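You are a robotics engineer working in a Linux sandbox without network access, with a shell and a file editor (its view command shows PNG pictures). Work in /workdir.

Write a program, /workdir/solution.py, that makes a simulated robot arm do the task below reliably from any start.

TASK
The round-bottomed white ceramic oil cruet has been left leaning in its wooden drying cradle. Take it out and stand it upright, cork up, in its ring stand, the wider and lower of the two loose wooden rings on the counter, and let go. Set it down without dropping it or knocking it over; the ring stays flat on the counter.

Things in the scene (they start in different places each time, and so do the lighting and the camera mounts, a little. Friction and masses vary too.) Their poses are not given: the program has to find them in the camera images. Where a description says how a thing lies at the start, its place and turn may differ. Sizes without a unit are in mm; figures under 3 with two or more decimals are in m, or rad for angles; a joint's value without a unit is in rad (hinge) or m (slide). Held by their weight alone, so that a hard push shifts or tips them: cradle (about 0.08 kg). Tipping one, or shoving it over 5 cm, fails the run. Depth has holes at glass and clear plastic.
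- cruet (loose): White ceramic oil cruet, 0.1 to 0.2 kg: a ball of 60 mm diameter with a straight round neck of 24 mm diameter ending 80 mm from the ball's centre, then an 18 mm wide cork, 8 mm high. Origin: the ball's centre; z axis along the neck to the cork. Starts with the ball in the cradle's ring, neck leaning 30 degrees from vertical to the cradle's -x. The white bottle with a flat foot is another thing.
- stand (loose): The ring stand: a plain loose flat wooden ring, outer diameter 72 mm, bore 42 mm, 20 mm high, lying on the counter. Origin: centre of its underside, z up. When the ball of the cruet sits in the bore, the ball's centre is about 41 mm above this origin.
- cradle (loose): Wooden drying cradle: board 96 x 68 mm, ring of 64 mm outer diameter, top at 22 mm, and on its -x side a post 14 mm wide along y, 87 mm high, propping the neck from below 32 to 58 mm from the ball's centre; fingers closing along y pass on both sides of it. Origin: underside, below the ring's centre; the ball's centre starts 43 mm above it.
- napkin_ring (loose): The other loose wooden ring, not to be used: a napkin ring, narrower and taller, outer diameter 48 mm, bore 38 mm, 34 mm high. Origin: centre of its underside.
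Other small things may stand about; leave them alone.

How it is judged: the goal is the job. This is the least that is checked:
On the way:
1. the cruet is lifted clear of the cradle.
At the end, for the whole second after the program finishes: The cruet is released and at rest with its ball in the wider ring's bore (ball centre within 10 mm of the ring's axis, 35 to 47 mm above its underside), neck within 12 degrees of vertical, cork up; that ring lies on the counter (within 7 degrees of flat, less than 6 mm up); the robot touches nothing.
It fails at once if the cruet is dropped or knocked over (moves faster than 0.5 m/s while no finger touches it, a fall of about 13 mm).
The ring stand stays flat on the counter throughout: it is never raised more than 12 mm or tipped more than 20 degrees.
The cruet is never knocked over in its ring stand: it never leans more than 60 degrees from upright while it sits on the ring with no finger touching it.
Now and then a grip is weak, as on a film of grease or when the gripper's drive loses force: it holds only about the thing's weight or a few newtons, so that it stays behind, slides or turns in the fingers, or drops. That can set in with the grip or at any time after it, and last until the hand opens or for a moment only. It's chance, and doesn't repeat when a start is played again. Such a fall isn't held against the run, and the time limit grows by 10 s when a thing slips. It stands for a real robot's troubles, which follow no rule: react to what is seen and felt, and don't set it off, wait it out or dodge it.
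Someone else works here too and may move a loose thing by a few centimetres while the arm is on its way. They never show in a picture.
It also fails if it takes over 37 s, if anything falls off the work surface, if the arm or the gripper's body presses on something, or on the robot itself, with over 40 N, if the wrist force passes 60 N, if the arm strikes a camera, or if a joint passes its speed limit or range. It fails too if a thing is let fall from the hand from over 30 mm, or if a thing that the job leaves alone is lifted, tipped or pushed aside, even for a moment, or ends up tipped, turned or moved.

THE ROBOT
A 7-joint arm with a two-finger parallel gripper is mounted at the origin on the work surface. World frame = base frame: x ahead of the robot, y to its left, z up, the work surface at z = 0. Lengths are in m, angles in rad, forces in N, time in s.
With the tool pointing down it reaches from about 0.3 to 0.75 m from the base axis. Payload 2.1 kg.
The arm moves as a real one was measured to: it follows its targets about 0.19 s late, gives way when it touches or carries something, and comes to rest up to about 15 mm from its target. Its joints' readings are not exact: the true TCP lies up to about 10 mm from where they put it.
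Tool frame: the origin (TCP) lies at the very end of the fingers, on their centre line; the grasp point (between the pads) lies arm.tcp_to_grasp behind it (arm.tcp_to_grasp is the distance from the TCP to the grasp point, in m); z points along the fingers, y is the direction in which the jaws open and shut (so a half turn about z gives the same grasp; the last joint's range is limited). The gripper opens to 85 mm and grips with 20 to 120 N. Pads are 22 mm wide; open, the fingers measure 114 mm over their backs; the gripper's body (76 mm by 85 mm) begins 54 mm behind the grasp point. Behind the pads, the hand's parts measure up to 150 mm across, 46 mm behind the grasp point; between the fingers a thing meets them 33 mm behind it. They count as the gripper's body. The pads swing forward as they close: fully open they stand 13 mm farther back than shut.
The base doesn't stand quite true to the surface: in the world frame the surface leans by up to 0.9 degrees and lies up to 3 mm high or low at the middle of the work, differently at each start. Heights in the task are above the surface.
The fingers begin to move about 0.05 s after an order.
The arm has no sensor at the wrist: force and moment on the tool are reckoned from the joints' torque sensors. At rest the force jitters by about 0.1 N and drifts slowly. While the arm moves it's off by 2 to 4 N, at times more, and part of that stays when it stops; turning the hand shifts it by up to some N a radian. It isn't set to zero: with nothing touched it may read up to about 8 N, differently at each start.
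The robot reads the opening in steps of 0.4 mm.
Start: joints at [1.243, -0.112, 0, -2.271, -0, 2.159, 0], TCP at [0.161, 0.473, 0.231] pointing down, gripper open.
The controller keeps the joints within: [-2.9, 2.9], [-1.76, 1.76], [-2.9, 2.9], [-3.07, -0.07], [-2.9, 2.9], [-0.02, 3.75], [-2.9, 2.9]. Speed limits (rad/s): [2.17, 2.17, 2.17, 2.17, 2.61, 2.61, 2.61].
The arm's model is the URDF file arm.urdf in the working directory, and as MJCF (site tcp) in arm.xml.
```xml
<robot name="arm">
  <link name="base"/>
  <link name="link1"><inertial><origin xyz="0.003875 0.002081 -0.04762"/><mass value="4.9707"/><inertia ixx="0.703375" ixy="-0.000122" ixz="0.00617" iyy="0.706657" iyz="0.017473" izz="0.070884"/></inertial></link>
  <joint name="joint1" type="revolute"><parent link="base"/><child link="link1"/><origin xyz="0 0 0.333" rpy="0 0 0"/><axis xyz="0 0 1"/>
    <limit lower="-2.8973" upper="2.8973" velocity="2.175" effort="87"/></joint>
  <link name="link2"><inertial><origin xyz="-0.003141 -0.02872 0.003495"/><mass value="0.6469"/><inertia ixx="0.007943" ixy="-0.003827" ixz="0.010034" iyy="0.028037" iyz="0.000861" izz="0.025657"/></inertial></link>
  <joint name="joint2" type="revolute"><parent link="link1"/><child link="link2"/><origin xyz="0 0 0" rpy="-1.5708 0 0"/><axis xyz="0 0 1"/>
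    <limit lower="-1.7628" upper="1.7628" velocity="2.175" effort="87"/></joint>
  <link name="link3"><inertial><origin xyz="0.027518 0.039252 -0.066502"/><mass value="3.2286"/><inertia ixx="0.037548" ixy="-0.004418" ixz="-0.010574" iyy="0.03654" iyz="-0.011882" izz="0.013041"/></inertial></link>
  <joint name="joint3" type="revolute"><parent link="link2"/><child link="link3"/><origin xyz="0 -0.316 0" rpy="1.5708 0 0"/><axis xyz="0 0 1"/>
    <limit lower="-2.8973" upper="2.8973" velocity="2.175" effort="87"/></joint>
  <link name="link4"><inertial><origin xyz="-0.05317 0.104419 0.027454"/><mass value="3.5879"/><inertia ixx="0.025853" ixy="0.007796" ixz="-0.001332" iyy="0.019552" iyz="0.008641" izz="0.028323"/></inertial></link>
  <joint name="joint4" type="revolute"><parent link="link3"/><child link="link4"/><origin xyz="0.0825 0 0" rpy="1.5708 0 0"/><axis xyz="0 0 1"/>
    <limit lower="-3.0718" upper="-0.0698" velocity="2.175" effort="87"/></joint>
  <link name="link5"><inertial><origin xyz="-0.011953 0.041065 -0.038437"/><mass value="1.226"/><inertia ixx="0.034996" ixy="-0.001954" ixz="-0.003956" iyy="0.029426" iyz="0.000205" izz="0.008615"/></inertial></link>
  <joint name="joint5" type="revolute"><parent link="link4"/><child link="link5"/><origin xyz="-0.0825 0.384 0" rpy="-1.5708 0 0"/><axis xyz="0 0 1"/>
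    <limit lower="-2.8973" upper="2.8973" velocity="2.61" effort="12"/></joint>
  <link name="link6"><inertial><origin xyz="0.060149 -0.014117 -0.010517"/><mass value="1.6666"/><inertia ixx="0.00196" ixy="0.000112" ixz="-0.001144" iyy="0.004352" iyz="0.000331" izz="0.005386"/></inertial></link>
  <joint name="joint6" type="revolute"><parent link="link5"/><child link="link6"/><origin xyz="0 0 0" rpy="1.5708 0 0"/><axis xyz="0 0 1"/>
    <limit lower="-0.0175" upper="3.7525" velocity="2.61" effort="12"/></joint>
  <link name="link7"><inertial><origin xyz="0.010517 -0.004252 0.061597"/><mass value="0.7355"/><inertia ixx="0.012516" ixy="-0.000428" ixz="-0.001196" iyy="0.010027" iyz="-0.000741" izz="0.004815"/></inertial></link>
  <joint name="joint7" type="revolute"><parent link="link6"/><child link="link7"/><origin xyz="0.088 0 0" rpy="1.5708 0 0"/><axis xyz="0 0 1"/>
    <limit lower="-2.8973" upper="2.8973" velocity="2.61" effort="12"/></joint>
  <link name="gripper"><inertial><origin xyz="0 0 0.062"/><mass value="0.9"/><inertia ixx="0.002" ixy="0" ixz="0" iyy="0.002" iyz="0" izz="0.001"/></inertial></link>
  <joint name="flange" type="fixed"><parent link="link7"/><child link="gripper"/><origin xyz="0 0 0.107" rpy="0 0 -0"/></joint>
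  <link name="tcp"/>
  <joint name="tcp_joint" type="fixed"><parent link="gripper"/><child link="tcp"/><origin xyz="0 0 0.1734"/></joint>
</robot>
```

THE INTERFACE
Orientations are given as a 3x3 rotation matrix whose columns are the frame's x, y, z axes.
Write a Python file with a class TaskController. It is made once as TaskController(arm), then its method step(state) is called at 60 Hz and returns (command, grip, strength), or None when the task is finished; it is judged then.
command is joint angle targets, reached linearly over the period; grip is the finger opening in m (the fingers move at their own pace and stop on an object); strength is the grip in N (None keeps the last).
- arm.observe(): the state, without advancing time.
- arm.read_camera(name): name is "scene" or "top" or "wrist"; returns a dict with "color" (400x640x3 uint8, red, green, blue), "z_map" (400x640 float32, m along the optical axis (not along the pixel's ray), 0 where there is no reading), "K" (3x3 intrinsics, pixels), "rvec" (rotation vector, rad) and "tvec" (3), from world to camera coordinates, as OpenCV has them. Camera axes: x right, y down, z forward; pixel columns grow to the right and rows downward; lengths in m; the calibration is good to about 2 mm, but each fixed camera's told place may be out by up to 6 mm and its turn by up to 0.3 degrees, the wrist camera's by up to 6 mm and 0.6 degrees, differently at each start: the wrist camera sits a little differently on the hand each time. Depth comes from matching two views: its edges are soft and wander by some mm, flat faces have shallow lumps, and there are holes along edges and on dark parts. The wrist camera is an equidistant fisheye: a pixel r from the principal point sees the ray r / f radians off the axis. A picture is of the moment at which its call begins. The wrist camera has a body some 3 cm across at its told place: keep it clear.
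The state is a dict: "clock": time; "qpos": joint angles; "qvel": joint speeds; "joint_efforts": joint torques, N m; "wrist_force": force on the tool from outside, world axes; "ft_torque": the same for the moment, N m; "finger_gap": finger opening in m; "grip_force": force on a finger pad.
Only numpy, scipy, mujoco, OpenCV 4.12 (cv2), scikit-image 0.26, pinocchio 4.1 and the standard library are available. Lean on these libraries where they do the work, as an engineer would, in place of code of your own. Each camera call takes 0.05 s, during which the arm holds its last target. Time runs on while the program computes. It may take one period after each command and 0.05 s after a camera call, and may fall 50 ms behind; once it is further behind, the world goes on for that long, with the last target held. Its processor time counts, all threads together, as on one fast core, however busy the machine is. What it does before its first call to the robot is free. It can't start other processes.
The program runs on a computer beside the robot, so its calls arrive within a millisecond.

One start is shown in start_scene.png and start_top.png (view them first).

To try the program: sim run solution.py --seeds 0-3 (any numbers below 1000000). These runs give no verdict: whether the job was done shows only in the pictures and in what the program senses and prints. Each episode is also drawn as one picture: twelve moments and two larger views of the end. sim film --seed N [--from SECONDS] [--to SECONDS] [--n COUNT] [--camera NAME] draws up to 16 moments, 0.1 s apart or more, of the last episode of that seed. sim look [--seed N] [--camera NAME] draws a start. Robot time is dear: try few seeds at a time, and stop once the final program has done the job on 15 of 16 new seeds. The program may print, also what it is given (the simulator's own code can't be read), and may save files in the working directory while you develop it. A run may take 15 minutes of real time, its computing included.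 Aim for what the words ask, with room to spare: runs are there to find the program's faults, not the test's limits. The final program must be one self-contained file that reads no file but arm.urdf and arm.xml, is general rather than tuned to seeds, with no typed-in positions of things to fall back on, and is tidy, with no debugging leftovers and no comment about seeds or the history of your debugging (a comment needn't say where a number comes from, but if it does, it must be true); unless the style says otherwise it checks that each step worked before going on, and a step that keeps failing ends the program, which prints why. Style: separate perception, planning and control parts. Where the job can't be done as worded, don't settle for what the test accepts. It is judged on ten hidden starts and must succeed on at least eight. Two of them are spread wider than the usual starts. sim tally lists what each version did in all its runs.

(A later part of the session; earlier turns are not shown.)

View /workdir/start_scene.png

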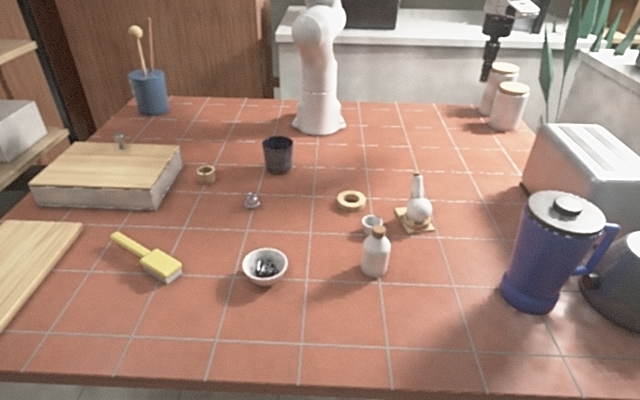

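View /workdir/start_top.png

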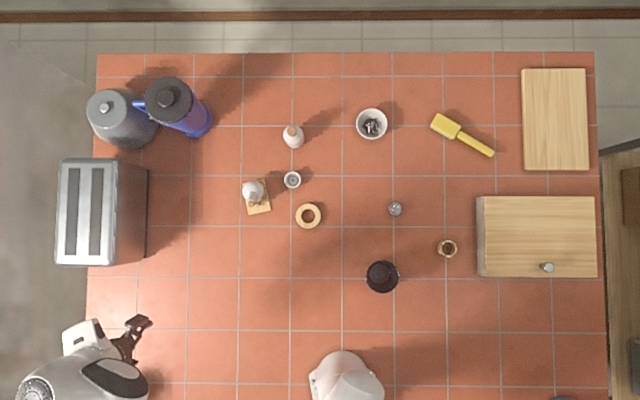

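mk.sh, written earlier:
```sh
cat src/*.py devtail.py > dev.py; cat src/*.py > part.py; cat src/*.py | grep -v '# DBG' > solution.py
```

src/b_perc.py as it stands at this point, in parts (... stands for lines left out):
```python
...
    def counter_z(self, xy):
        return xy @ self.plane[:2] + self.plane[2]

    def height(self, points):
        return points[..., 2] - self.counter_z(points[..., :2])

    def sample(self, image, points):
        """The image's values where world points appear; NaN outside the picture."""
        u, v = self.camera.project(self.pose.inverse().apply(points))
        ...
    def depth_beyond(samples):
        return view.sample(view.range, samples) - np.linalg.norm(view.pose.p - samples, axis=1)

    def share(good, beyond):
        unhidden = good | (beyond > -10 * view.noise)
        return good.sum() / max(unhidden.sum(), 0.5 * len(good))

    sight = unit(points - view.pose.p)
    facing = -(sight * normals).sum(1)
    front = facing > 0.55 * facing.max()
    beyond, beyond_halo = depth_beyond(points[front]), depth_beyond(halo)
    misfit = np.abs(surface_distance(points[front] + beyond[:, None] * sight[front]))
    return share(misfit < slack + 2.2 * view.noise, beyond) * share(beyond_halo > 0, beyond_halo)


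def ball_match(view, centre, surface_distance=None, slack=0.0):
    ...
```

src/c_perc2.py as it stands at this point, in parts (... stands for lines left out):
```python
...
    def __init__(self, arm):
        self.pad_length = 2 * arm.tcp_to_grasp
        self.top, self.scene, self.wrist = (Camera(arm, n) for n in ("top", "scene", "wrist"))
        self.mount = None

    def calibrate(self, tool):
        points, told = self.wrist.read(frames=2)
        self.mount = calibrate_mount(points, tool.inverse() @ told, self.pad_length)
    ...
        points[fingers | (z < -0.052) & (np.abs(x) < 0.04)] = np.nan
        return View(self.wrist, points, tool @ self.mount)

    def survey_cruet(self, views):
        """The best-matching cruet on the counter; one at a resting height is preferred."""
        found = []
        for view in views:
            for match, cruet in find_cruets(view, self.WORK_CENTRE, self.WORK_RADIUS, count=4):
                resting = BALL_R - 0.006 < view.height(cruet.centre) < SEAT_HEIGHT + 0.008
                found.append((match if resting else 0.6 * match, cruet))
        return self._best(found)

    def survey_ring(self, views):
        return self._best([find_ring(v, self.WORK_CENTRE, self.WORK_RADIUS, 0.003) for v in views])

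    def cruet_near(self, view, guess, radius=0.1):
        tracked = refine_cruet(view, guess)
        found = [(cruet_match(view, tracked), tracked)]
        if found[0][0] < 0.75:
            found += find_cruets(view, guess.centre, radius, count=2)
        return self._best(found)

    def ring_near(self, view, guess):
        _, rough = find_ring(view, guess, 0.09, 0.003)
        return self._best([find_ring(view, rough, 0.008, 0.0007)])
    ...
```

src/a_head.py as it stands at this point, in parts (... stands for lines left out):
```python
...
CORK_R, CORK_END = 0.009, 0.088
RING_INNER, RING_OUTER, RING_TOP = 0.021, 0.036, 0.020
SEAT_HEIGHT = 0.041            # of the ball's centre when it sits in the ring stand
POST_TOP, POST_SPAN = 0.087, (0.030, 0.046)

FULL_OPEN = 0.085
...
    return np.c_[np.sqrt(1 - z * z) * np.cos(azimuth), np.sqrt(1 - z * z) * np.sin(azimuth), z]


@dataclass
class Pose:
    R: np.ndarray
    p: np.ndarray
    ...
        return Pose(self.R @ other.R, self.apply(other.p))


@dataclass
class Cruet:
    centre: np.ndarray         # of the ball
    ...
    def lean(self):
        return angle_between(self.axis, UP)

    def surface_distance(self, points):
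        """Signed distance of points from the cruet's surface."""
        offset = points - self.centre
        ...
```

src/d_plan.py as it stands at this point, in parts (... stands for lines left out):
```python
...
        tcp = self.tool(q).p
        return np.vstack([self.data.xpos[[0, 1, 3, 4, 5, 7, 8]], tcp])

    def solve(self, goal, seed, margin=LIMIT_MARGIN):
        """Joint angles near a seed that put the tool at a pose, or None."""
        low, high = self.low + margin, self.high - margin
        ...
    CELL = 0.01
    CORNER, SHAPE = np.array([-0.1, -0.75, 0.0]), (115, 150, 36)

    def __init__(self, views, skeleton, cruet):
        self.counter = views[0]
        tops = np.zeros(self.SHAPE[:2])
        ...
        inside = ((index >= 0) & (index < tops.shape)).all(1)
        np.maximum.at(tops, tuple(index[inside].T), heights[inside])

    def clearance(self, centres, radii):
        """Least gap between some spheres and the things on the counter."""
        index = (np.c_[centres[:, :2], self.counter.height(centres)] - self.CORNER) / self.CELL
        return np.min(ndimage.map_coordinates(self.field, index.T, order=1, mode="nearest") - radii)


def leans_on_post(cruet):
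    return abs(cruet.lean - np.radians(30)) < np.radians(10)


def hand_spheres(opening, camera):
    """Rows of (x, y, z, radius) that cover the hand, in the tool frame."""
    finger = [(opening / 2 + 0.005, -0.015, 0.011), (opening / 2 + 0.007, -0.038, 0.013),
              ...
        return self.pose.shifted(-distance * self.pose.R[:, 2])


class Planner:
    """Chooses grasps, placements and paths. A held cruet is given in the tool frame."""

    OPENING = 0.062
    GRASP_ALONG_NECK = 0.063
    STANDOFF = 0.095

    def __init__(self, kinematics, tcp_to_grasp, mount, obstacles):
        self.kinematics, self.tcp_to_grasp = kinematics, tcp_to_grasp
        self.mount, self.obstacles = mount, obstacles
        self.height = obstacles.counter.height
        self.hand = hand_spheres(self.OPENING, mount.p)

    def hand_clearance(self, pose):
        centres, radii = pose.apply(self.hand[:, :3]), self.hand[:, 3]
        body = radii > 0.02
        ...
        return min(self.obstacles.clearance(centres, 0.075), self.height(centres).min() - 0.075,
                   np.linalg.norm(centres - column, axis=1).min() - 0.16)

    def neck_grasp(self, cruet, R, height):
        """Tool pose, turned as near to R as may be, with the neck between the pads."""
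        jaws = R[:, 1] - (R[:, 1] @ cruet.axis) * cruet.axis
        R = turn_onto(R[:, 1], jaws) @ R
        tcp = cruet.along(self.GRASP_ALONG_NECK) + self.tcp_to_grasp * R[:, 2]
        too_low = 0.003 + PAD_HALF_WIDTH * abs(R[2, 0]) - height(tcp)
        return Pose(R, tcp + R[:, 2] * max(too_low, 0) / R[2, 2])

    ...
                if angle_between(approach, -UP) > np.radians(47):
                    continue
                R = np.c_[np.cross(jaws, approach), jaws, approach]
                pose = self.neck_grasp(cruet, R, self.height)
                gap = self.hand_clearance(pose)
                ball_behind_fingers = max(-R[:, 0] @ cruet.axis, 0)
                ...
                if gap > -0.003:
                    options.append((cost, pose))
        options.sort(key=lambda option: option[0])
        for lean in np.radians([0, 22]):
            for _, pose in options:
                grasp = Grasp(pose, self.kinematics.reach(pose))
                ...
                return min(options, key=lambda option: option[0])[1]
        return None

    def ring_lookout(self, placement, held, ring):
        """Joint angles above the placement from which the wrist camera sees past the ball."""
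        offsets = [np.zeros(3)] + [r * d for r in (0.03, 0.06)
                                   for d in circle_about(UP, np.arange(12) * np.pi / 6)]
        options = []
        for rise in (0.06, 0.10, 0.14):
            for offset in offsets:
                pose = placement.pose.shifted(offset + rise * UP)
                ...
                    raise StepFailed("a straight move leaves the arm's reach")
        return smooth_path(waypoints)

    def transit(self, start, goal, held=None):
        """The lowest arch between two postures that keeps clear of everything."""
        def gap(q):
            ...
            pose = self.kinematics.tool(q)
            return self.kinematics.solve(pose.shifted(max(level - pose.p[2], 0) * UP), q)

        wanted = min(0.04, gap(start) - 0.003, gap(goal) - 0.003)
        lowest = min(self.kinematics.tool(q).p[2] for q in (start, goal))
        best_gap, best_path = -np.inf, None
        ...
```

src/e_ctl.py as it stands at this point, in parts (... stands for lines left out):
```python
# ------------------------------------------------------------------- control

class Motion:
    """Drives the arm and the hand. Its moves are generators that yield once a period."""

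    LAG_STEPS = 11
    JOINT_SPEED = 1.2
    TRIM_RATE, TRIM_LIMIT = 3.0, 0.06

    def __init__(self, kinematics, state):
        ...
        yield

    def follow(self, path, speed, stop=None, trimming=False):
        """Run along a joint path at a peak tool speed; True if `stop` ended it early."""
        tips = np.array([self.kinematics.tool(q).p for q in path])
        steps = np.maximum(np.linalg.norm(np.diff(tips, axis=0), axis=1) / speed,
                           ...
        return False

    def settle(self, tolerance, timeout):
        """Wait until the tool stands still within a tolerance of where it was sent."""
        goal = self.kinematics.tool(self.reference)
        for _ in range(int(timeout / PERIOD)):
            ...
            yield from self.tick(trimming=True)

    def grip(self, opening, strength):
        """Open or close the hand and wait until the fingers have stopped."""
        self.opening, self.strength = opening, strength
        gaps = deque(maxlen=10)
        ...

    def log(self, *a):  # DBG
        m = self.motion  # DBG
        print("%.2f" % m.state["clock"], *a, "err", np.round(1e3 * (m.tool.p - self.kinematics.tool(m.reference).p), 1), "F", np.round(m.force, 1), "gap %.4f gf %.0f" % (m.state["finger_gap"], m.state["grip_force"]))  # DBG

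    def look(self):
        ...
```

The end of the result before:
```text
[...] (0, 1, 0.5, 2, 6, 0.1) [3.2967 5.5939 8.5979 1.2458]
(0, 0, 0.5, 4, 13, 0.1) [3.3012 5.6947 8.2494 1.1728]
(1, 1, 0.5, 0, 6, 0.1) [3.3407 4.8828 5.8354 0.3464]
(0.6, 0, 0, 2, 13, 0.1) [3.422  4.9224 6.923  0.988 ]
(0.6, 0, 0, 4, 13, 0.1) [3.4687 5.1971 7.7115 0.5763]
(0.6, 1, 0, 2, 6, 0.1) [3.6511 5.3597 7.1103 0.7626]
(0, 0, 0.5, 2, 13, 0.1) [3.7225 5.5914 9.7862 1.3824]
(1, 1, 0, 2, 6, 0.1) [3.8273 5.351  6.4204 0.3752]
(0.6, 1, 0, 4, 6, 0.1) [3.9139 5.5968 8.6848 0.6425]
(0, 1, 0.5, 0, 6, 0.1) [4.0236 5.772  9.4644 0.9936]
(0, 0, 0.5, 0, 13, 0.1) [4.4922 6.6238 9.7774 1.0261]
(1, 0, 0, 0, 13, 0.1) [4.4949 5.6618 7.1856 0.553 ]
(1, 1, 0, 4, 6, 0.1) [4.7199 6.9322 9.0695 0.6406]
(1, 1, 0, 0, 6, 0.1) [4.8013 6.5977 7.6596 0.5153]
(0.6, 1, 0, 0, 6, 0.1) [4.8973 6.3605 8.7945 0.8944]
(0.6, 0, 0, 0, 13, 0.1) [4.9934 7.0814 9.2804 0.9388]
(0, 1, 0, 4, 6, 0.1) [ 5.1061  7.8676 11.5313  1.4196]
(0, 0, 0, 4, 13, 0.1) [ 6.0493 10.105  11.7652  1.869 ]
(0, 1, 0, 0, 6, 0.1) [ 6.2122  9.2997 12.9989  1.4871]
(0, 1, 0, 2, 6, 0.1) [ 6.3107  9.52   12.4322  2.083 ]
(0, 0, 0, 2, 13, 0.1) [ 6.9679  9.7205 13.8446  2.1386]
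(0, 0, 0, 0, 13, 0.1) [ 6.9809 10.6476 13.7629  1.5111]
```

```bash
cd /workdir; python - <<'E'
def sub(f,*prs):
    s=open(f).read()
    for a,b in prs:
        if isinstance(a,tuple): i=s.index(a[0]);j=s.index(a[1],i);s=s[:i]+b+s[j:]
        else: assert a in s,a; s=s.replace(a,b)
    open(f,'w').write(s)
import inspect
open('ed.py','w').write('''def sub(f,*prs):
    s=open(f).read()
    for a,b in prs:
        if isinstance(a,tuple): i=s.index(a[0]);j=s.index(a[1],i);s=s[:i]+b+s[j:]
        else: assert a in s,a; s=s.replace(a,b)
    open(f,'w').write(s)
''')
sub('src/b_perc.py',
 (("    def share(good, beyond):","    sight = unit(points"),""),
 ("    return share(misfit < slack + 2.2 * view.noise, beyond) * share(beyond_halo > 0, beyond_halo)\n",
'''    fits = misfit < slack + 2.2 * view.noise
    hidden_by = -10 * view.noise
    surface_share = fits.sum() / max(np.sum(fits | (beyond > hidden_by)), 0.5 * len(fits))
    crowded = (beyond_halo > hidden_by) & (beyond_halo < 0)
    return surface_share * (1 - crowded.sum() / max(np.sum(beyond_halo > hidden_by), 0.5 * len(halo)))
'''))
sub('src/c_perc2.py',
 ("        self.mount = None\n","        self.mount = None\n        self.lookalikes = None\n"),
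 (("    def survey_cruet","    def survey_ring"),'''    def survey_cruet(self, views):
        """The cruet, wherever it rests on the counter.

        At first it is known by its lean in the cradle. Other things of a like
        shape are noted then, so that they are not taken for it after a fall.
        """
        found = []
        for view in views:
            for match, cruet in find_cruets(view, self.WORK_CENTRE, self.WORK_RADIUS, count=4):
                resting = BALL_R - 0.006 < view.height(cruet.centre) < SEAT_HEIGHT + 0.008
                found.append((match if resting else 0.6 * match, cruet))
        if self.lookalikes is not None:
            return self._best([(match, c) for match, c in found if all(
                np.linalg.norm(c.centre[:2] - other[:2]) > 0.03 for other in self.lookalikes)])
        cruet = self._best([(match, c) for match, c in found if c.leans_as_in_cradle])
        if cruet is not None:
            self.lookalikes = [c.centre for _, c in found if np.linalg.norm(c.centre - cruet.centre) > 0.08]
        return cruet

'''),
 ("        if found[0][0] < 0.75:","        if found[0][0] < 0.6 or tracked.distance_to(guess) > 0.01:"))
sub('src/a_head.py',("    def surface_distance",'''    @property
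    def leans_as_in_cradle(self):
        return abs(self.lean - CRADLE_LEAN) < np.radians(11)

    def surface_distance'''),("POST_TOP, POST_SPAN","CRADLE_LEAN = np.radians(30)\nPOST_TOP, POST_SPAN"))
sub('src/d_plan.py',
 ("    def solve(self",'''    def flange_jacobian(self, q):
        self.tool(q)
        mujoco.mj_comPos(self.model, self.data)
        jacobian = np.zeros((6, 7))
        mujoco.mj_jacBody(self.model, self.data, jacobian[:3], jacobian[3:], self.model.body("gripper").id)
        return jacobian

    def solve(self'''),
 (("    def __init__(self, views, skeleton, cruet):","    def clearance("),'''    ARM_RADII = (0.17, 0.12, 0.12, 0.13, 0.12, 0.12, 0.085)

    def __init__(self, cradled):
        self.counter = self.field = None
        self.tops = np.zeros(self.SHAPE[:2])
        post = cradled.centre[:2] + np.outer(np.linspace(*POST_SPAN, 4), unit(cradled.axis[:2]))
        self.tops[self._cells(post)] = POST_TOP        # hidden under the neck from above

    def update(self, views, skeleton, cruet):
        """Clear the cells where the counter shows, and raise those where something stands."""
        self.counter = views[0]
        bare = self.counter.solid & (np.abs(self.counter.heights) < 0.008)
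        self.tops[self._cells(self.counter.points[bare])] = 0
        for view in views:
            raised = ndimage.binary_opening(view.solid & (view.heights > 0.012), np.ones((2, 2)))
            points = view.points[raised]
            points = points[cruet.surface_distance(points) > 0.004 + 4 * view.noise]
            links = list(zip(skeleton, skeleton[1:], self.ARM_RADII))
            for a, b, radius in links[:-1] if view.camera.fisheye else links:
                share = np.clip((points - a) @ (b - a) / ((b - a) @ (b - a)), 0, 1)
                points = points[np.linalg.norm(points - a - np.outer(share, b - a), axis=1) > radius]
            np.maximum.at(self.tops, self._cells(points), view.height(points))
        self.tops[[0, -1]] = self.tops[:, [0, -1]] = 0
        free = self.tops[..., None] <= self.CELL * np.arange(self.SHAPE[2])
        self.field = self.CELL * (ndimage.distance_transform_edt(free) - 0.5)

    def _cells(self, points):
        """Indices of the cells under some points; the border takes those outside the map."""
        index = np.round((points[:, :2] - self.CORNER[:2]) / self.CELL).astype(int)
        return tuple(np.clip(index, 0, np.array(self.tops.shape) - 1).T)

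'''),
 (("def leans_on_post","def hand_spheres"),""),
 ("        self.height = obstacles.counter.height\n",""),
 ("    def hand_clearance","    def height(self, points):\n        return self.obstacles.counter.height(points)\n\n    def hand_clearance"),
 ("def neck_grasp(self, cruet, R, height)","def neck_grasp(self, cruet, R)"),("- height(tcp)","- self.height(tcp)"),("neck_grasp(cruet, R, self.height)","neck_grasp(cruet, R)"),
 ("def ring_lookout(self, placement, held, ring)","def ring_lookout(self, placement, held, ring, least_rise)"),
 ("for rise in (0.06, 0.10, 0.14):","for rise in least_rise + np.array([0, 0.04, 0.08]):"),
 ("    def transit(self, start, goal, held=None):","    def transit(self, start, goal, held=None):"),
 (("        wanted = min(0.04","def seat("),'''        ends = [(self.kinematics.tool(q).p, gap(q) - 0.003) for q in (start, goal)]

        def spare(q):
            """Gap beyond the wanted one, which tapers to what there is at either end."""
            tcp = self.kinematics.tool(q).p
            return gap(q) - min(self.TRAVEL_GAP, *(
                there + 0.25 * max(np.linalg.norm(tcp - end) - 0.03, 0) for end, there in ends))

        lowest = min(end[2] for end, _ in ends)
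        best_spare, best_path = -np.inf, None
        for level in lowest + np.arange(0, 0.28, 0.025):
            over = [raised(start, level), raised(goal, level)]
            if over[0] is None or over[1] is None:
                break
            path = smooth_path([start, *np.linspace(*over, 5), goal])
            least = min(spare(q) for q in path[::2])
            if least > best_spare:
                best_spare, best_path = least, path
            if least >= 0:
                break
        print("   transit level %.3f spare %.3f" % (level - lowest, best_spare), ends)  # DBG
        if best_spare < -0.015:
            raise StepFailed("there is no clear path")
        return best_path


'''),
 ("    STANDOFF = 0.095\n","    STANDOFF = 0.095\n    TRAVEL_GAP = 0.04\n"),
)
E
cat > src/e_ctl.py <<'E'
# ------------------------------------------------------------------- control

class Motion:
    """Drives the arm and the hand. Its moves are generators that yield once a period.

    The arm is a soft spring with dry friction in its joints, so the command
    adds friction feed-forward and PI feedback to the planned reference.
    """

    LAG = 0.21
    JOINT_SPEED = 1.2
    JOINT_STIFFNESS = np.diag([40.0, 30, 50, 25, 35, 25, 10])
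    FLANGE_STIFFNESS = np.diag([750.0, 750, 750, 15, 15, 15])
    FRICTION = np.array([1.0, 0.95, 0.85, 0.9, 0.65, 0.65, 0.2])
    GAIN, TRIM_RATE = 0.9, 2.0

    def __init__(self, kinematics, state):
        self.kinematics = kinematics
        self.reference = np.array(state["qpos"], float)
        self.history = deque([(state["clock"], self.reference)])
        self.heading, self.trim, self.correction = np.zeros((3, 7))
        self.forces = deque(maxlen=4)
        self.opening, self.strength = FULL_OPEN, 20.0
        self.sense(state)

    def sense(self, state):
        self.state = state
        self.forces.append(state["wrist_force"])

    def command(self):
        target = np.clip(self.reference + self.correction,
                         self.kinematics.low + 0.03, self.kinematics.high - 0.03)
        return target, self.opening, self.strength

    @property
    def tool(self):
        return self.kinematics.tool(self.state["qpos"])

    @property
    def force(self):
        return np.mean(self.forces, axis=0)

    @property
    def gap(self):
        return self.state["finger_gap"]

    def tick(self):
        now = self.state["clock"]
        self.heading = np.clip(self.heading + (self.reference - self.history[-1][1]) / 0.001, -1, 1)
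        self.history.append((now, self.reference))
        while self.history[1][0] <= now - self.LAG:
            self.history.popleft()
        error = self.history[0][1] - self.state["qpos"]
        if np.abs(self.state["qvel"]).max() < 0.3:
            self.trim += self.TRIM_RATE * PERIOD * np.clip(error, -0.01, 0.01)
            self.trim = np.clip(self.trim, -0.04, 0.04)
        jacobian = self.kinematics.flange_jacobian(self.reference)
        stiffness = self.JOINT_STIFFNESS + jacobian.T @ self.FLANGE_STIFFNESS @ jacobian
        self.correction = np.linalg.solve(stiffness, self.FRICTION * self.heading) \
            + self.GAIN * np.clip(error, -0.05, 0.05) + self.trim
        yield

    def follow(self, path, speed, stop=None):
        """Run along a joint path at a peak tool speed; True if `stop` ended it early."""
        tips = np.array([self.kinematics.tool(q).p for q in path])
        steps = np.maximum(np.linalg.norm(np.diff(tips, axis=0), axis=1) / speed,
                           np.abs(np.diff(path, axis=0)).max(1) / self.JOINT_SPEED)
        progress = np.r_[0, np.cumsum(steps + 1e-9)]
        at = interp1d(progress / progress[-1], path, axis=0)
        duration = max(np.pi / 2 * progress[-1], 1.3 * np.sqrt(progress[-1]), 0.2)
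        for phase in np.linspace(0, np.pi, int(duration / PERIOD) + 1):
            self.reference = at((1 - np.cos(phase)) / 2)
            yield from self.tick()
            if stop is not None and stop():
                return True
        return False

    def halt(self):
        """Give up the lead that the reference has on the arm."""
        self.reference = np.array(self.state["qpos"], float)
        self.history = deque([(self.state["clock"], self.reference)])
        self.heading = np.zeros(7)
        yield from self.tick()

    def settle(self, tolerance, timeout):
        """Wait until the tool stands still within a tolerance of where it was sent."""
        goal = self.kinematics.tool(self.reference)
        for _ in range(int(timeout / PERIOD)):
            arrived = np.linalg.norm(self.tool.p - goal.p) < tolerance
            if arrived and np.abs(self.state["qvel"]).max() < 0.03:
                return
            yield from self.tick()

    def grip(self, opening, strength):
        """Open or close the hand and wait until the fingers have stopped."""
        self.opening, self.strength = opening, strength
        gaps = deque(maxlen=10)
        for _ in range(int(1.5 / PERIOD)):
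            yield
            gaps.append(self.gap)
            if len(gaps) == gaps.maxlen and np.ptp(gaps) < 0.0005:
                return


class TaskController:
    ATTEMPTS = 5
    GRIP_FORCE = 60.0
    BUMP_FORCE, SEAT_FORCE = 12.0, 6.0
    UPRIGHT = np.radians(7)

    def __init__(self, arm):
        self.arm = arm
        self.kinematics = Kinematics()
        self.perception = Perception(arm)
        self.motion = Motion(self.kinematics, arm.observe())
        self.planner = self.ring = None
        self.cruet = None          # where it rests, if that is known
        self.held = None           # its pose in the tool frame while it is gripped
        self.job = self.run()

    def step(self, state):
        self.motion.sense(state)
        try:
            next(self.job)
        except StopIteration:
            return None
        return self.motion.command()

    def log(self, *a):  # DBG
        m = self.motion  # DBG
        print("%.2f" % m.state["clock"], *a, "err", np.round(1e3 * (m.tool.p - self.kinematics.tool(m.reference).p), 1), "F", np.round(m.force, 1), "gap %.4f gf %.0f" % (m.state["finger_gap"], m.state["grip_force"]))  # DBG
    # DBG
    def run(self):
        self.perception.calibrate(self.motion.tool)
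        for attempt in range(1, self.ATTEMPTS + 1):
            try:
                if self.cruet is None:
                    yield from self.survey(first=self.planner is None)
                grasp = yield from self.inspect()
                if grasp is not None:
                    yield from self.take_hold(grasp)
                    yield from self.lift()
                    placement = yield from self.carry()
                    yield from self.set_down(placement)
                    yield from self.let_go()
                    self.verify()
                print("Done: the cruet stands upright in its ring stand.")
                return
            except StepFailed as failure:
                print(f"Attempt {attempt} failed: {failure}.")
            if self.held is not None:
                print("Giving up with the cruet still in the hand, so as not to drop it.")
                return
        print(f"Giving up after {self.ATTEMPTS} failed attempts.")

    # Steps

    def survey(self, first):
        """Find the cruet at rest, the ring and the obstacles with the fixed cameras."""
        if not first:
            yield from self.stand_clear()
        cruet, misses = None, 0
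        for _ in range(12):
            views = self.perception.fixed_views()
            before, cruet = cruet, self.perception.survey_cruet(views)
            yield
            if cruet is None:
                misses += 1
                if misses > 2:
                    raise StepFailed("the cruet is nowhere to be seen")
                if not first:
                    yield from self.swing_aside()
            elif first or before is not None and np.linalg.norm(cruet.centre - before.centre) < 0.015:
                break
        ring = self.perception.survey_ring(views)
        self.ring = self.ring if ring is None else ring
        if self.ring is None:
            raise StepFailed("the ring stand is nowhere to be seen")
        if first:
            self.planner = Planner(self.kinematics, self.arm.tcp_to_grasp,
                                   self.perception.mount, Obstacles(cruet))
        self.cruet = cruet
        self.update_obstacles(views, cruet)

    def inspect(self):
        """Hover over the cruet and settle on a grasp; None if it already stands in the ring."""
        self.motion.opening = Planner.OPENING
        grasp = self.plan_grasp()
        for _ in range(3):
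            yield from self.travel(grasp.hover)
            view = self.find_cruet()
            if self.stands_in_ring(view):
                return None
            self.update_obstacles([view], self.cruet)
            before, grasp = grasp, self.plan_grasp()
            if np.linalg.norm(grasp.pose.R - before.pose.R) < 0.7:
                return grasp
        yield from self.travel(grasp.hover)
        return grasp

    def take_hold(self, grasp):
        """Close in on the neck in stages, looking again at each, and grip it."""
        pose = grasp.pose
        for _ in range(5):
            yield from self.feel_to(backed_off(pose, 0.075), backed_off(pose, 0.055))
            before, pose = pose, self.retarget(pose)
            if np.linalg.norm(pose.p - before.p) < 0.006:
                break
        else:
            self.cruet = None
            raise StepFailed("the cruet does not keep still")
        for _ in range(3):
            yield from self.feel_to(pose)
            pose = self.retarget(pose)
            miss = np.linalg.norm(pose.p - self.motion.tool.p)
            self.log("at grasp, miss %.4f" % miss)  # DBG
            if not 0.003 < miss < 0.02:
                break
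        if miss > 0.006:
            yield from self.move(backed_off(self.motion.tool, Planner.STANDOFF), speed=0.15)
            raise StepFailed("the fingers did not come to lie round the neck")
        yield from self.motion.grip(0.0, self.GRIP_FORCE)
        self.held = self.cruet.moved(self.motion.tool.inverse())
        if abs(self.motion.gap - 2 * NECK_R) > 0.004:
            yield from self.let_go()
            raise StepFailed("the fingers did not close on the neck")
        self.find_held()
        self.log("gripped", self.held)  # DBG

    def lift(self):
        """Raise the cruet a little, away from the post; put it back if it slips in the grip."""
        start, gripped = self.motion.tool, self.held
        rest = gripped.moved(start)
        away = -0.016 * unit(rest.axis * [1, 1, 0]) if rest.leans_as_in_cradle else 0
        yield from self.move(start.shifted(0.2 * away + 0.012 * UP), start.shifted(away + 0.03 * UP), speed=0.1)
        yield from self.motion.settle(0.004, 0.4)
        self.find_held()
        self.log("lifted", self.held, "slip %.4f" % self.held.distance_to(gripped))  # DBG
        if np.linalg.norm(self.held.centre - gripped.centre) > 0.004:
            back = Pose(start.R, rest.centre - start.R @ self.held.centre)
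            yield from self.lower_to(back)
            yield from self.let_go()
            raise StepFailed("the cruet slipped in the fingers as it was lifted")

    def carry(self):
        """Bring the cruet upright beside the ring and find the ring from close by."""
        rise = 0.055
        for _ in range(4):
            placement = self.plan_placement()
            yield from self.travel(self.planner.ring_lookout(placement, self.held, self.ring, rise))
            view = self.find_held()
            self.log("lookout", self.held)  # DBG
            ring = self.perception.ring_near(view, self.ring)
            if ring is None:
                ring = self.perception.survey_ring(self.perception.fixed_views())
                self.ring = self.ring if ring is None else ring
                rise += 0.04
                continue
            moved, self.ring = np.linalg.norm(ring[:2] - self.ring[:2]), ring
            pose = placement.adjusted(self.held, ring)
            if moved < 0.05 and self.planner.can_place(pose, placement.q):
                return placement
            self.update_obstacles([view], self.held.moved(self.motion.tool))
        raise StepFailed("the ring stand could not be found from close by")

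    def set_down(self, placement):
        """Centre the ball over the bore and lower it until it is seen to sit there."""
        for _ in range(4):
            pose = placement.adjusted(self.held, self.ring)
            rise = max(self.motion.tool.p[2] - pose.p[2] - 0.015, 0.022)
            yield from self.move(pose.shifted(rise * UP), pose.shifted(0.018 * UP), speed=0.13)
            yield from self.motion.settle(0.0015, 0.5)
            ring = self.perception.ring_near(self.find_held(), self.ring)
            self.log("above", self.held.moved(self.motion.tool).centre - self.ring)  # DBG
            if ring is not None and np.linalg.norm(ring - self.ring) > 0.006:
                self.ring = ring
                continue
            yield from self.lower_to(placement.adjusted(self.held, self.ring))
            view = self.find_held()
            ball = self.held.moved(self.motion.tool).centre
            self.log("down", ball - self.ring, view.height(ball))  # DBG
            if self.sits_in_ring(view, ball):
                return
            yield from self.move(self.motion.tool.shifted(0.03 * UP), speed=0.1)
            placement = yield from self.carry()
        raise StepFailed("the ball would not sit in the ring stand")

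    def let_go(self):
        """Open the hand and draw it off the neck."""
        yield from self.motion.grip(Planner.OPENING, 20.0)
        tool = self.motion.tool
        self.cruet, self.held = self.held.moved(tool), None
        yield from self.move(backed_off(tool, 0.07).shifted(0.02 * UP), speed=0.13)
        yield from self.motion.settle(0.004, 0.5)

    def verify(self):
        if not self.stands_in_ring(self.find_cruet()):
            raise StepFailed("the cruet does not stand upright in the ring stand")

    def stand_clear(self):
        """Open the hand and raise it, to let the fixed cameras see under it."""
        yield from self.motion.grip(Planner.OPENING, 20.0)
        yield from self.motion.follow(self.planner.rise(self.motion.reference), 0.35)

    def swing_aside(self):
        q = self.motion.reference.copy()
        q[0] += 0.6 if q[0] < 0.6 else -1.2
        yield from self.travel(q)

    # Looking and checking

    def look(self):
        self.motion.sense(self.arm.observe())
        return self.perception.wrist_view(self.motion.tool, self.motion.gap)

    def find_cruet(self):
        view = self.look()
        self.cruet = self.perception.cruet_near(view, self.cruet)
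        if self.cruet is None:
            raise StepFailed("the wrist camera does not see the cruet")
        return view

    def find_held(self):
        """Measure how the cruet lies in the hand, and check that it is still there."""
        view, tool = self.look(), self.motion.tool
        seen = None if self.hand_is_empty() else self.perception.cruet_near(view, self.held.moved(tool))
        if seen is not None:
            self.held = seen.moved(tool.inverse())
        elif self.hand_is_empty():
            self.cruet = self.held = None
            raise StepFailed("the cruet slid out of the fingers")
        return view

    def hand_is_empty(self):
        return self.motion.gap < CORK_R

    def sits_in_ring(self, view, ball):
        return np.linalg.norm(ball[:2] - self.ring[:2]) < 0.008 and abs(view.height(ball) - SEAT_HEIGHT) < 0.003

    def stands_in_ring(self, view):
        if np.linalg.norm(self.cruet.centre[:2] - self.ring[:2]) > RING_OUTER:
            return False
        ring = self.perception.ring_near(view, self.ring)
        self.ring = self.ring if ring is None else ring
        self.log("check", self.cruet.centre - self.ring, "h %.4f lean %.1f" % (view.height(self.cruet.centre), np.degrees(self.cruet.lean)))  # DBG
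        return self.sits_in_ring(view, self.cruet.centre) and self.cruet.lean < self.UPRIGHT

    def update_obstacles(self, views, cruet):
        self.planner.obstacles.update(views, self.kinematics.skeleton(self.motion.state["qpos"]), cruet)

    def retarget(self, pose):
        self.find_cruet()
        return self.planner.neck_grasp(self.cruet, pose.R)

    def plan_grasp(self):
        grasp = self.planner.grasp(self.cruet, self.ring)
        if grasp is None:
            self.cruet = None
            raise StepFailed("no grasp on the neck is within reach and clear of other things")
        self.log("grasp", grasp.hover, grasp.pose.R[:, 2], "slant %.0f" % np.degrees(angle_between(-grasp.pose.R[:, 2], self.cruet.axis)))  # DBG
        return grasp

    def plan_placement(self):
        for lean in Planner.PLACING_LEANS:
            placement = self.planner.placement(self.held, self.ring, self.motion.reference, lean)
            if placement is not None:
                return placement
        raise StepFailed("no way to seat the cruet is within reach and clear of other things")

    # Moving

    def move(self, *poses, speed, stop=None):
        return (yield from self.motion.follow(self.planner.line(self.motion.reference, *poses), speed, stop))

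    def travel(self, q):
        path = self.planner.transit(self.motion.reference, q, self.held)
        yield from self.motion.follow(path, 0.6 if self.held is None else 0.35, self.hand_is_empty)
        yield from self.motion.settle(0.005, 0.6)

    def feel_to(self, *poses):
        """Move the open hand gently, and back out if it bumps into something."""
        start, unloaded = self.motion.tool, self.motion.force

        def bumped():
            return np.linalg.norm(self.motion.force - unloaded) > self.BUMP_FORCE

        if (yield from self.move(*poses, speed=0.1, stop=bumped)):
            yield from self.motion.halt()
            yield from self.move(start, speed=0.1)
            raise StepFailed("the hand bumped into something")
        yield from self.motion.settle(0.0015, 0.6)

    def lower_to(self, pose):
        """Lower the held cruet to just past its resting pose, or until it is felt to rest."""
        unloaded = self.motion.force[2]

        def resting():
            return self.motion.force[2] - unloaded > self.SEAT_FORCE

        touched = yield from self.move(pose.shifted(-0.002 * UP), speed=0.035, stop=resting)
        for _ in range(20):
            if touched or resting():
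                break
            yield from self.motion.tick()
        self.log("lowered", touched, "dF %.1f" % (self.motion.force[2] - unloaded))  # DBG
        yield from self.motion.halt()
E
python - <<'E'
from ed import sub
sub('src/d_plan.py',
 (("@dataclass\nclass Grasp","class Planner"),'''def backed_off(pose, distance):
    return pose.shifted(-distance * pose.R[:, 2])


def seat(R, held, ring):
    """Tool pose of a given orientation that has the held ball in the ring's bore."""
    return Pose(R, ring + SEAT_HEIGHT * UP - R @ held.centre)


def smooth_path(waypoints):
    knots = np.r_[0, 0, np.linspace(0, 1, len(waypoints) - 1), 1, 1]
    return BSpline(knots, np.array(waypoints), 2)(np.linspace(0, 1, 61))


@dataclass
class Grasp:
    pose: Pose
    hover: np.ndarray          # joint angles at the standoff


@dataclass
class Placement:
    pose: Pose
    q: np.ndarray
    neck: np.ndarray           # the direction in which the neck is to point

    def adjusted(self, held, ring):
        """The tool pose, brought up to date with the latest measurements."""
        return seat(turn_onto(self.pose.R @ held.axis, self.neck) @ self.pose.R, held, ring)


'''),
 (("        for lean in np.radians([0, 22]):","    def ring_lookout"),'''        for lean in self.PLACING_LEANS:
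            for _, pose in options:
                q = self.kinematics.reach(pose)
                if q is None or self.arm_clearance(q) < 0.01:
                    continue
                hover = self.kinematics.reach(backed_off(pose, self.STANDOFF))
                if hover is not None and self.placement(cruet.moved(pose.inverse()), ring, q, lean):
                    return Grasp(pose, hover)
        return None

    def placement(self, held, ring, q_now, lean):
        """The handiest way to seat the held cruet in the ring at a given lean, or None."""
        upright = turn_onto(held.axis, UP)
        tipped = turn(np.cross(UP, upright[:, 2]), lean) @ upright
        options = []
        for yaw in np.radians(np.arange(0, 360, 20)):
            pose = seat(turn(UP, yaw) @ tipped, held, ring)
            gap = self.hand_clearance(pose)
            q = self.kinematics.reach(pose) if gap > 0.004 else None
            if q is not None and self.arm_clearance(q) > 0.01 and self.can_place(pose, q):
                cost = np.linalg.norm(q - q_now) + 100 * max(0.03 - gap, 0)
                options.append((cost, Placement(pose, q, pose.R @ held.axis)))
        return min(options, key=lambda option: option[0])[1] if options else None

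    def can_place(self, pose, q):
        """Whether the hand can come down to a placing pose and back out of it."""
        return all(self.hand_clearance(p) > 0.002 and self.kinematics.solve(p, q) is not None
                   for p in (pose, pose.shifted(0.055 * UP), backed_off(pose, 0.07).shifted(0.02 * UP)))

'''),
 ("    TRAVEL_GAP = 0.04\n","    TRAVEL_GAP = 0.04\n    PLACING_LEANS = np.radians([0, 18])      # a cruet set down leaning is straightened by a second grasp\n"),
 ("    def transit(",'''    def rise(self, q):
        """Path straight up, to above the things on the counter or as far as the arm reaches."""
        pose, waypoints = self.kinematics.tool(q), [q, q, q]
        for lift in np.arange(0.02, 0.27 - self.height(pose.p), 0.02):
            q = self.kinematics.solve(pose.shifted(lift * UP), q)
            if q is None:
                break
            waypoints.append(q)
        return smooth_path(waypoints)

    def transit('''))
s=open('src/d_plan.py').read();s=s[:s.rindex("def seat(")];open('src/d_plan.py','w').write(s)
E
sh mk.sh; sim run dev.py --seeds 1-2
```

```text
seed 1: ran (16.04 s, 0.53 s of it while the program computed)
  peaks (forces smoothed over 0.04 s; joint_speed as a share of its limit): {'wrist_N': 2.1, 'joint_speed': 0.55}
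  printed:
       match [0.95, 0.58] Cruet(centre=array([0.4314, 0.0882, 0.0449]), axis=array([-0.3704, -0.329 ,  0.8686]))
       match [0.74, 0.53] [ 0.594   0.261  -0.0001]
    0.57 grasp [-0.7063 -0.7078  0.8026 -2.8718  1.1296  2.3161 -1.5129] [ 0.2825  0.2509 -0.9259] slant 8 err [0. 0. 0.] F [ 0.  -4.  -1.3] gap 0.0855 gf 0
       transit level 0.000 spare 0.024 [(array([0.1606, 0.4723, 0.2303]), np.float64(0.17086380300221682)), (array([0.3865, 0.0483, 0.1703]), np.float64(0.06111117674736713))]
       match [0.89, 0.91] Cruet(centre=array([0.4401, 0.0725, 0.0465]), axis=array([-0.3523, -0.3044,  0.885 ]))
    3.56 grasp [-0.2112 -0.4962  0.2601 -2.8718  0.669   2.5718 -1.2148] [ 0.2619  0.2263 -0.9382] slant 8 err [-1.2 -0.3 -0.6] F [-1.3 -3.3 -2.5] gap 0.0622 gf 0
       match [0.97] Cruet(centre=array([0.44  , 0.0721, 0.0459]), axis=array([-0.3493, -0.3039,  0.8863]))
       match [0.8] Cruet(centre=array([0.4405, 0.0731, 0.046 ]), axis=array([-0.3616, -0.311 ,  0.879 ]))
    6.49 at grasp, miss 0.0015 err [-0.1 -0.6 -1.3] F [-3.3 -4.  -2.3] gap 0.0622 gf 0
       match [0.69] Cruet(centre=array([0.4403, 0.0722, 0.045 ]), axis=array([-0.344 , -0.3063,  0.8876]))
    7.03 gripped Cruet(centre=array([ 0.0075, -0.0001,  0.0438]), axis=array([-0.1235,  0.0017, -0.9923])) err [ 0.8  0.2 -0.7] F [-3.7 -4.  -0.8] gap 0.0226 gf 59
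       match [1.0] Cruet(centre=array([0.4528, 0.0823, 0.0775]), axis=array([-0.3684, -0.3227,  0.8719]))
    8.06 lifted Cruet(centre=array([ 0.0102, -0.0002,  0.0429]), axis=array([-0.1589,  0.0028, -0.9873])) slip 0.0029 err [-1.1 -1.9  0.6] F [-0.8 -5.1 -2.7] gap 0.0226 gf 59
       transit level 0.000 spare 0.003 [(array([0.4356, 0.068 , 0.1135]), np.float64(0.015993877697210137)), (array([0.5705, 0.2739, 0.1398]), np.float64(0.03402120140763534))]
       match [1.0] Cruet(centre=array([0.5677, 0.278 , 0.0956]), axis=array([-0.0016, -0.0065,  1.    ]))
    10.21 lookout Cruet(centre=array([ 0.0106, -0.0001,  0.0429]), axis=array([-0.1635, -0.0013, -0.9865])) err [-0.2  1.7 -0.1] F [ 1.7 -0.5 -2.6] gap 0.0226 gf 59
       match [0.83] [0.606  0.2527 0.0055]
       match [1.0] Cruet(centre=array([0.6052, 0.2519, 0.0637]), axis=array([-0.0008,  0.0044,  1.    ]))
       match [0.79] [0.6046 0.2518 0.0053]
    11.46 above [-0.0008 -0.0008  0.0581] err [-0.9 -0.8 -0.9] F [ 1.7 -1.  -2.8] gap 0.0226 gf 59
    12.82 lowered False dF 3.8 err [0.7 1.  2.1] F [ 0.2 -1.1  1. ] gap 0.0226 gf 59
       match [1.0] Cruet(centre=array([0.6066, 0.2536, 0.0465]), axis=array([-0.0022, -0.0063,  1.    ]))
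    12.84 down [0.0006 0.0009 0.041 ] 0.04133282665251002 err [-0.1 -0.1 -0.2] F [ 0.4 -1.1  0.9] gap 0.0226 gf 59
       match [1.0] Cruet(centre=array([0.607 , 0.2534, 0.0461]), axis=array([-0.0007, -0.0084,  1.    ]))
       match [0.49] [0.6076 0.2534 0.0056]
    14.69 check [-0.0006 -0.      0.0405] h 0.0405 lean 0.5 err [ 0.7  0.3 -0.4] F [ 1.1  0.9 -1.8] gap 0.0622 gf 0
    Done: the cruet stands upright in its ring stand.
    data/run_442890.pkl
seed 2: ran (17.51 s, 0.62 s of it while the program computed)
  peaks (forces smoothed over 0.04 s; joint_speed as a share of its limit): {'wrist_N': 2.92, 'joint_speed': 0.46}; upsets: ['stand was moved 19 mm at 2.6 s']
  printed:
       match [0.97, 0.63] Cruet(centre=array([ 0.5445, -0.292 ,  0.0395]), axis=array([-0.4387,  0.1428,  0.8872]))
       match [0.76, 0.59] [0.582  0.006  0.0015]
    0.63 grasp [-0.0785 -0.0075 -0.294  -2.5349  1.4332  3.1099 -1.4819] [ 0.5451 -0.1774 -0.8194] slant 7 err [ 0. -0. -0.] F [-0.2 -0.6 -4.6] gap 0.0855 gf 0
       transit level 0.000 spare 0.045 [(array([0.1606, 0.4723, 0.2303]), np.float64(0.17630728698333384)), (array([ 0.4753, -0.2694,  0.1579]), np.float64(0.08929213105210684))]
       match [0.76, 0.76] Cruet(centre=array([ 0.5378, -0.3001,  0.0429]), axis=array([-0.4426,  0.2419,  0.8635]))
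    3.73 grasp [-0.5102 -0.0385  0.0008 -2.5439  0.015   2.9031 -0.0231] [ 0.3399 -0.1858 -0.9219] slant 7 err [ 0.3  1.1 -0.9] F [-1.2 -2.3 -3.9] gap 0.0622 gf 0
       match [0.83] Cruet(centre=array([ 0.5392, -0.298 ,  0.0425]), axis=array([-0.4329,  0.2229,  0.8735]))
       match [0.66] Cruet(centre=array([ 0.5395, -0.299 ,  0.0433]), axis=array([-0.4465,  0.2334,  0.8638]))
    7.94 at grasp, miss 0.0008 err [0.1 0.  0.2] F [-2.4 -1.8 -5.6] gap 0.0622 gf 0
       match [0.64] Cruet(centre=array([ 0.5395, -0.2982,  0.0424]), axis=array([-0.4353,  0.23  ,  0.8704]))
    8.47 gripped Cruet(centre=array([0.0064, 0.0001, 0.0445]), axis=array([-0.1158, -0.0059, -0.9933])) err [ 0.5 -0.2  0.6] F [-2.9 -1.6 -4.5] gap 0.0226 gf 59
       match [1.0] Cruet(centre=array([ 0.553 , -0.3053,  0.0736]), axis=array([-0.4489,  0.2394,  0.8609]))
    9.56 lifted Cruet(centre=array([0.008 , 0.0004, 0.0438]), axis=array([-0.1367, -0.0092, -0.9906])) slip 0.0018 err [-1.6  1.  -0.1] F [-2.7 -2.5 -6.5] gap 0.0226 gf 59
       transit level 0.050 spare 0.003 [(array([ 0.5331, -0.2949,  0.111 ]), np.float64(0.019465254946467708)), (array([0.606 , 0.0207, 0.142 ]), np.float64(0.04034690994966153))]
       match [1.0] Cruet(centre=array([0.6071, 0.0216, 0.0931]), axis=array([-0.0085, -0.0013,  1.    ]))
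    11.54 lookout Cruet(centre=array([0.0082, 0.0002, 0.0438]), axis=array([-0.1397, -0.0067, -0.9902])) err [-1.3  0.5 -4.5] F [-1.6 -2.9 -6.6] gap 0.0226 gf 59
       match [0.83] [ 0.5986 -0.006   0.0025]
       match [1.0] Cruet(centre=array([ 0.599 , -0.0075,  0.0608]), axis=array([0.0003, 0.001 , 1.    ]))
       match [0.79] [ 0.5986 -0.0067  0.0025]
    12.91 above [ 0.0004 -0.0015  0.0583] err [ 0.4 -1.4 -0.6] F [-1.1 -2.9 -6. ] gap 0.0226 gf 59
    14.28 lowered False dF 1.5 err [-0.  -0.6  2. ] F [-0.5 -2.8 -4.5] gap 0.0226 gf 59
       match [1.0] Cruet(centre=array([ 0.5984, -0.0065,  0.0434]), axis=array([ 0.003 , -0.0024,  1.    ]))
    14.29 down [-0.0002 -0.0005  0.041 ] 0.0410476061719188 err [ 0. -0.  0.] F [-0.5 -2.9 -4.5] gap 0.0226 gf 59
       match [1.0] Cruet(centre=array([ 0.5985, -0.0069,  0.0433]), axis=array([-0.0105, -0.0057,  0.9999]))
       match [0.51] [ 0.5986 -0.0067  0.0025]
    16.16 check [-0.0001 -0.0002  0.0408] h 0.0408 lean 0.7 err [ 0.6  0.2 -0.5] F [-1.8 -1.  -3.6] gap 0.0622 gf 0
    Done: the cruet stands upright in its ring stand.
    data/run_119847.pkl
seed 1 drawn, picture: /workdir/pics/film_12_1.png
seed 2 drawn, picture: /workdir/pics/film_12_2.png
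2 run
```

View /workdir/pics/film_12_1.png

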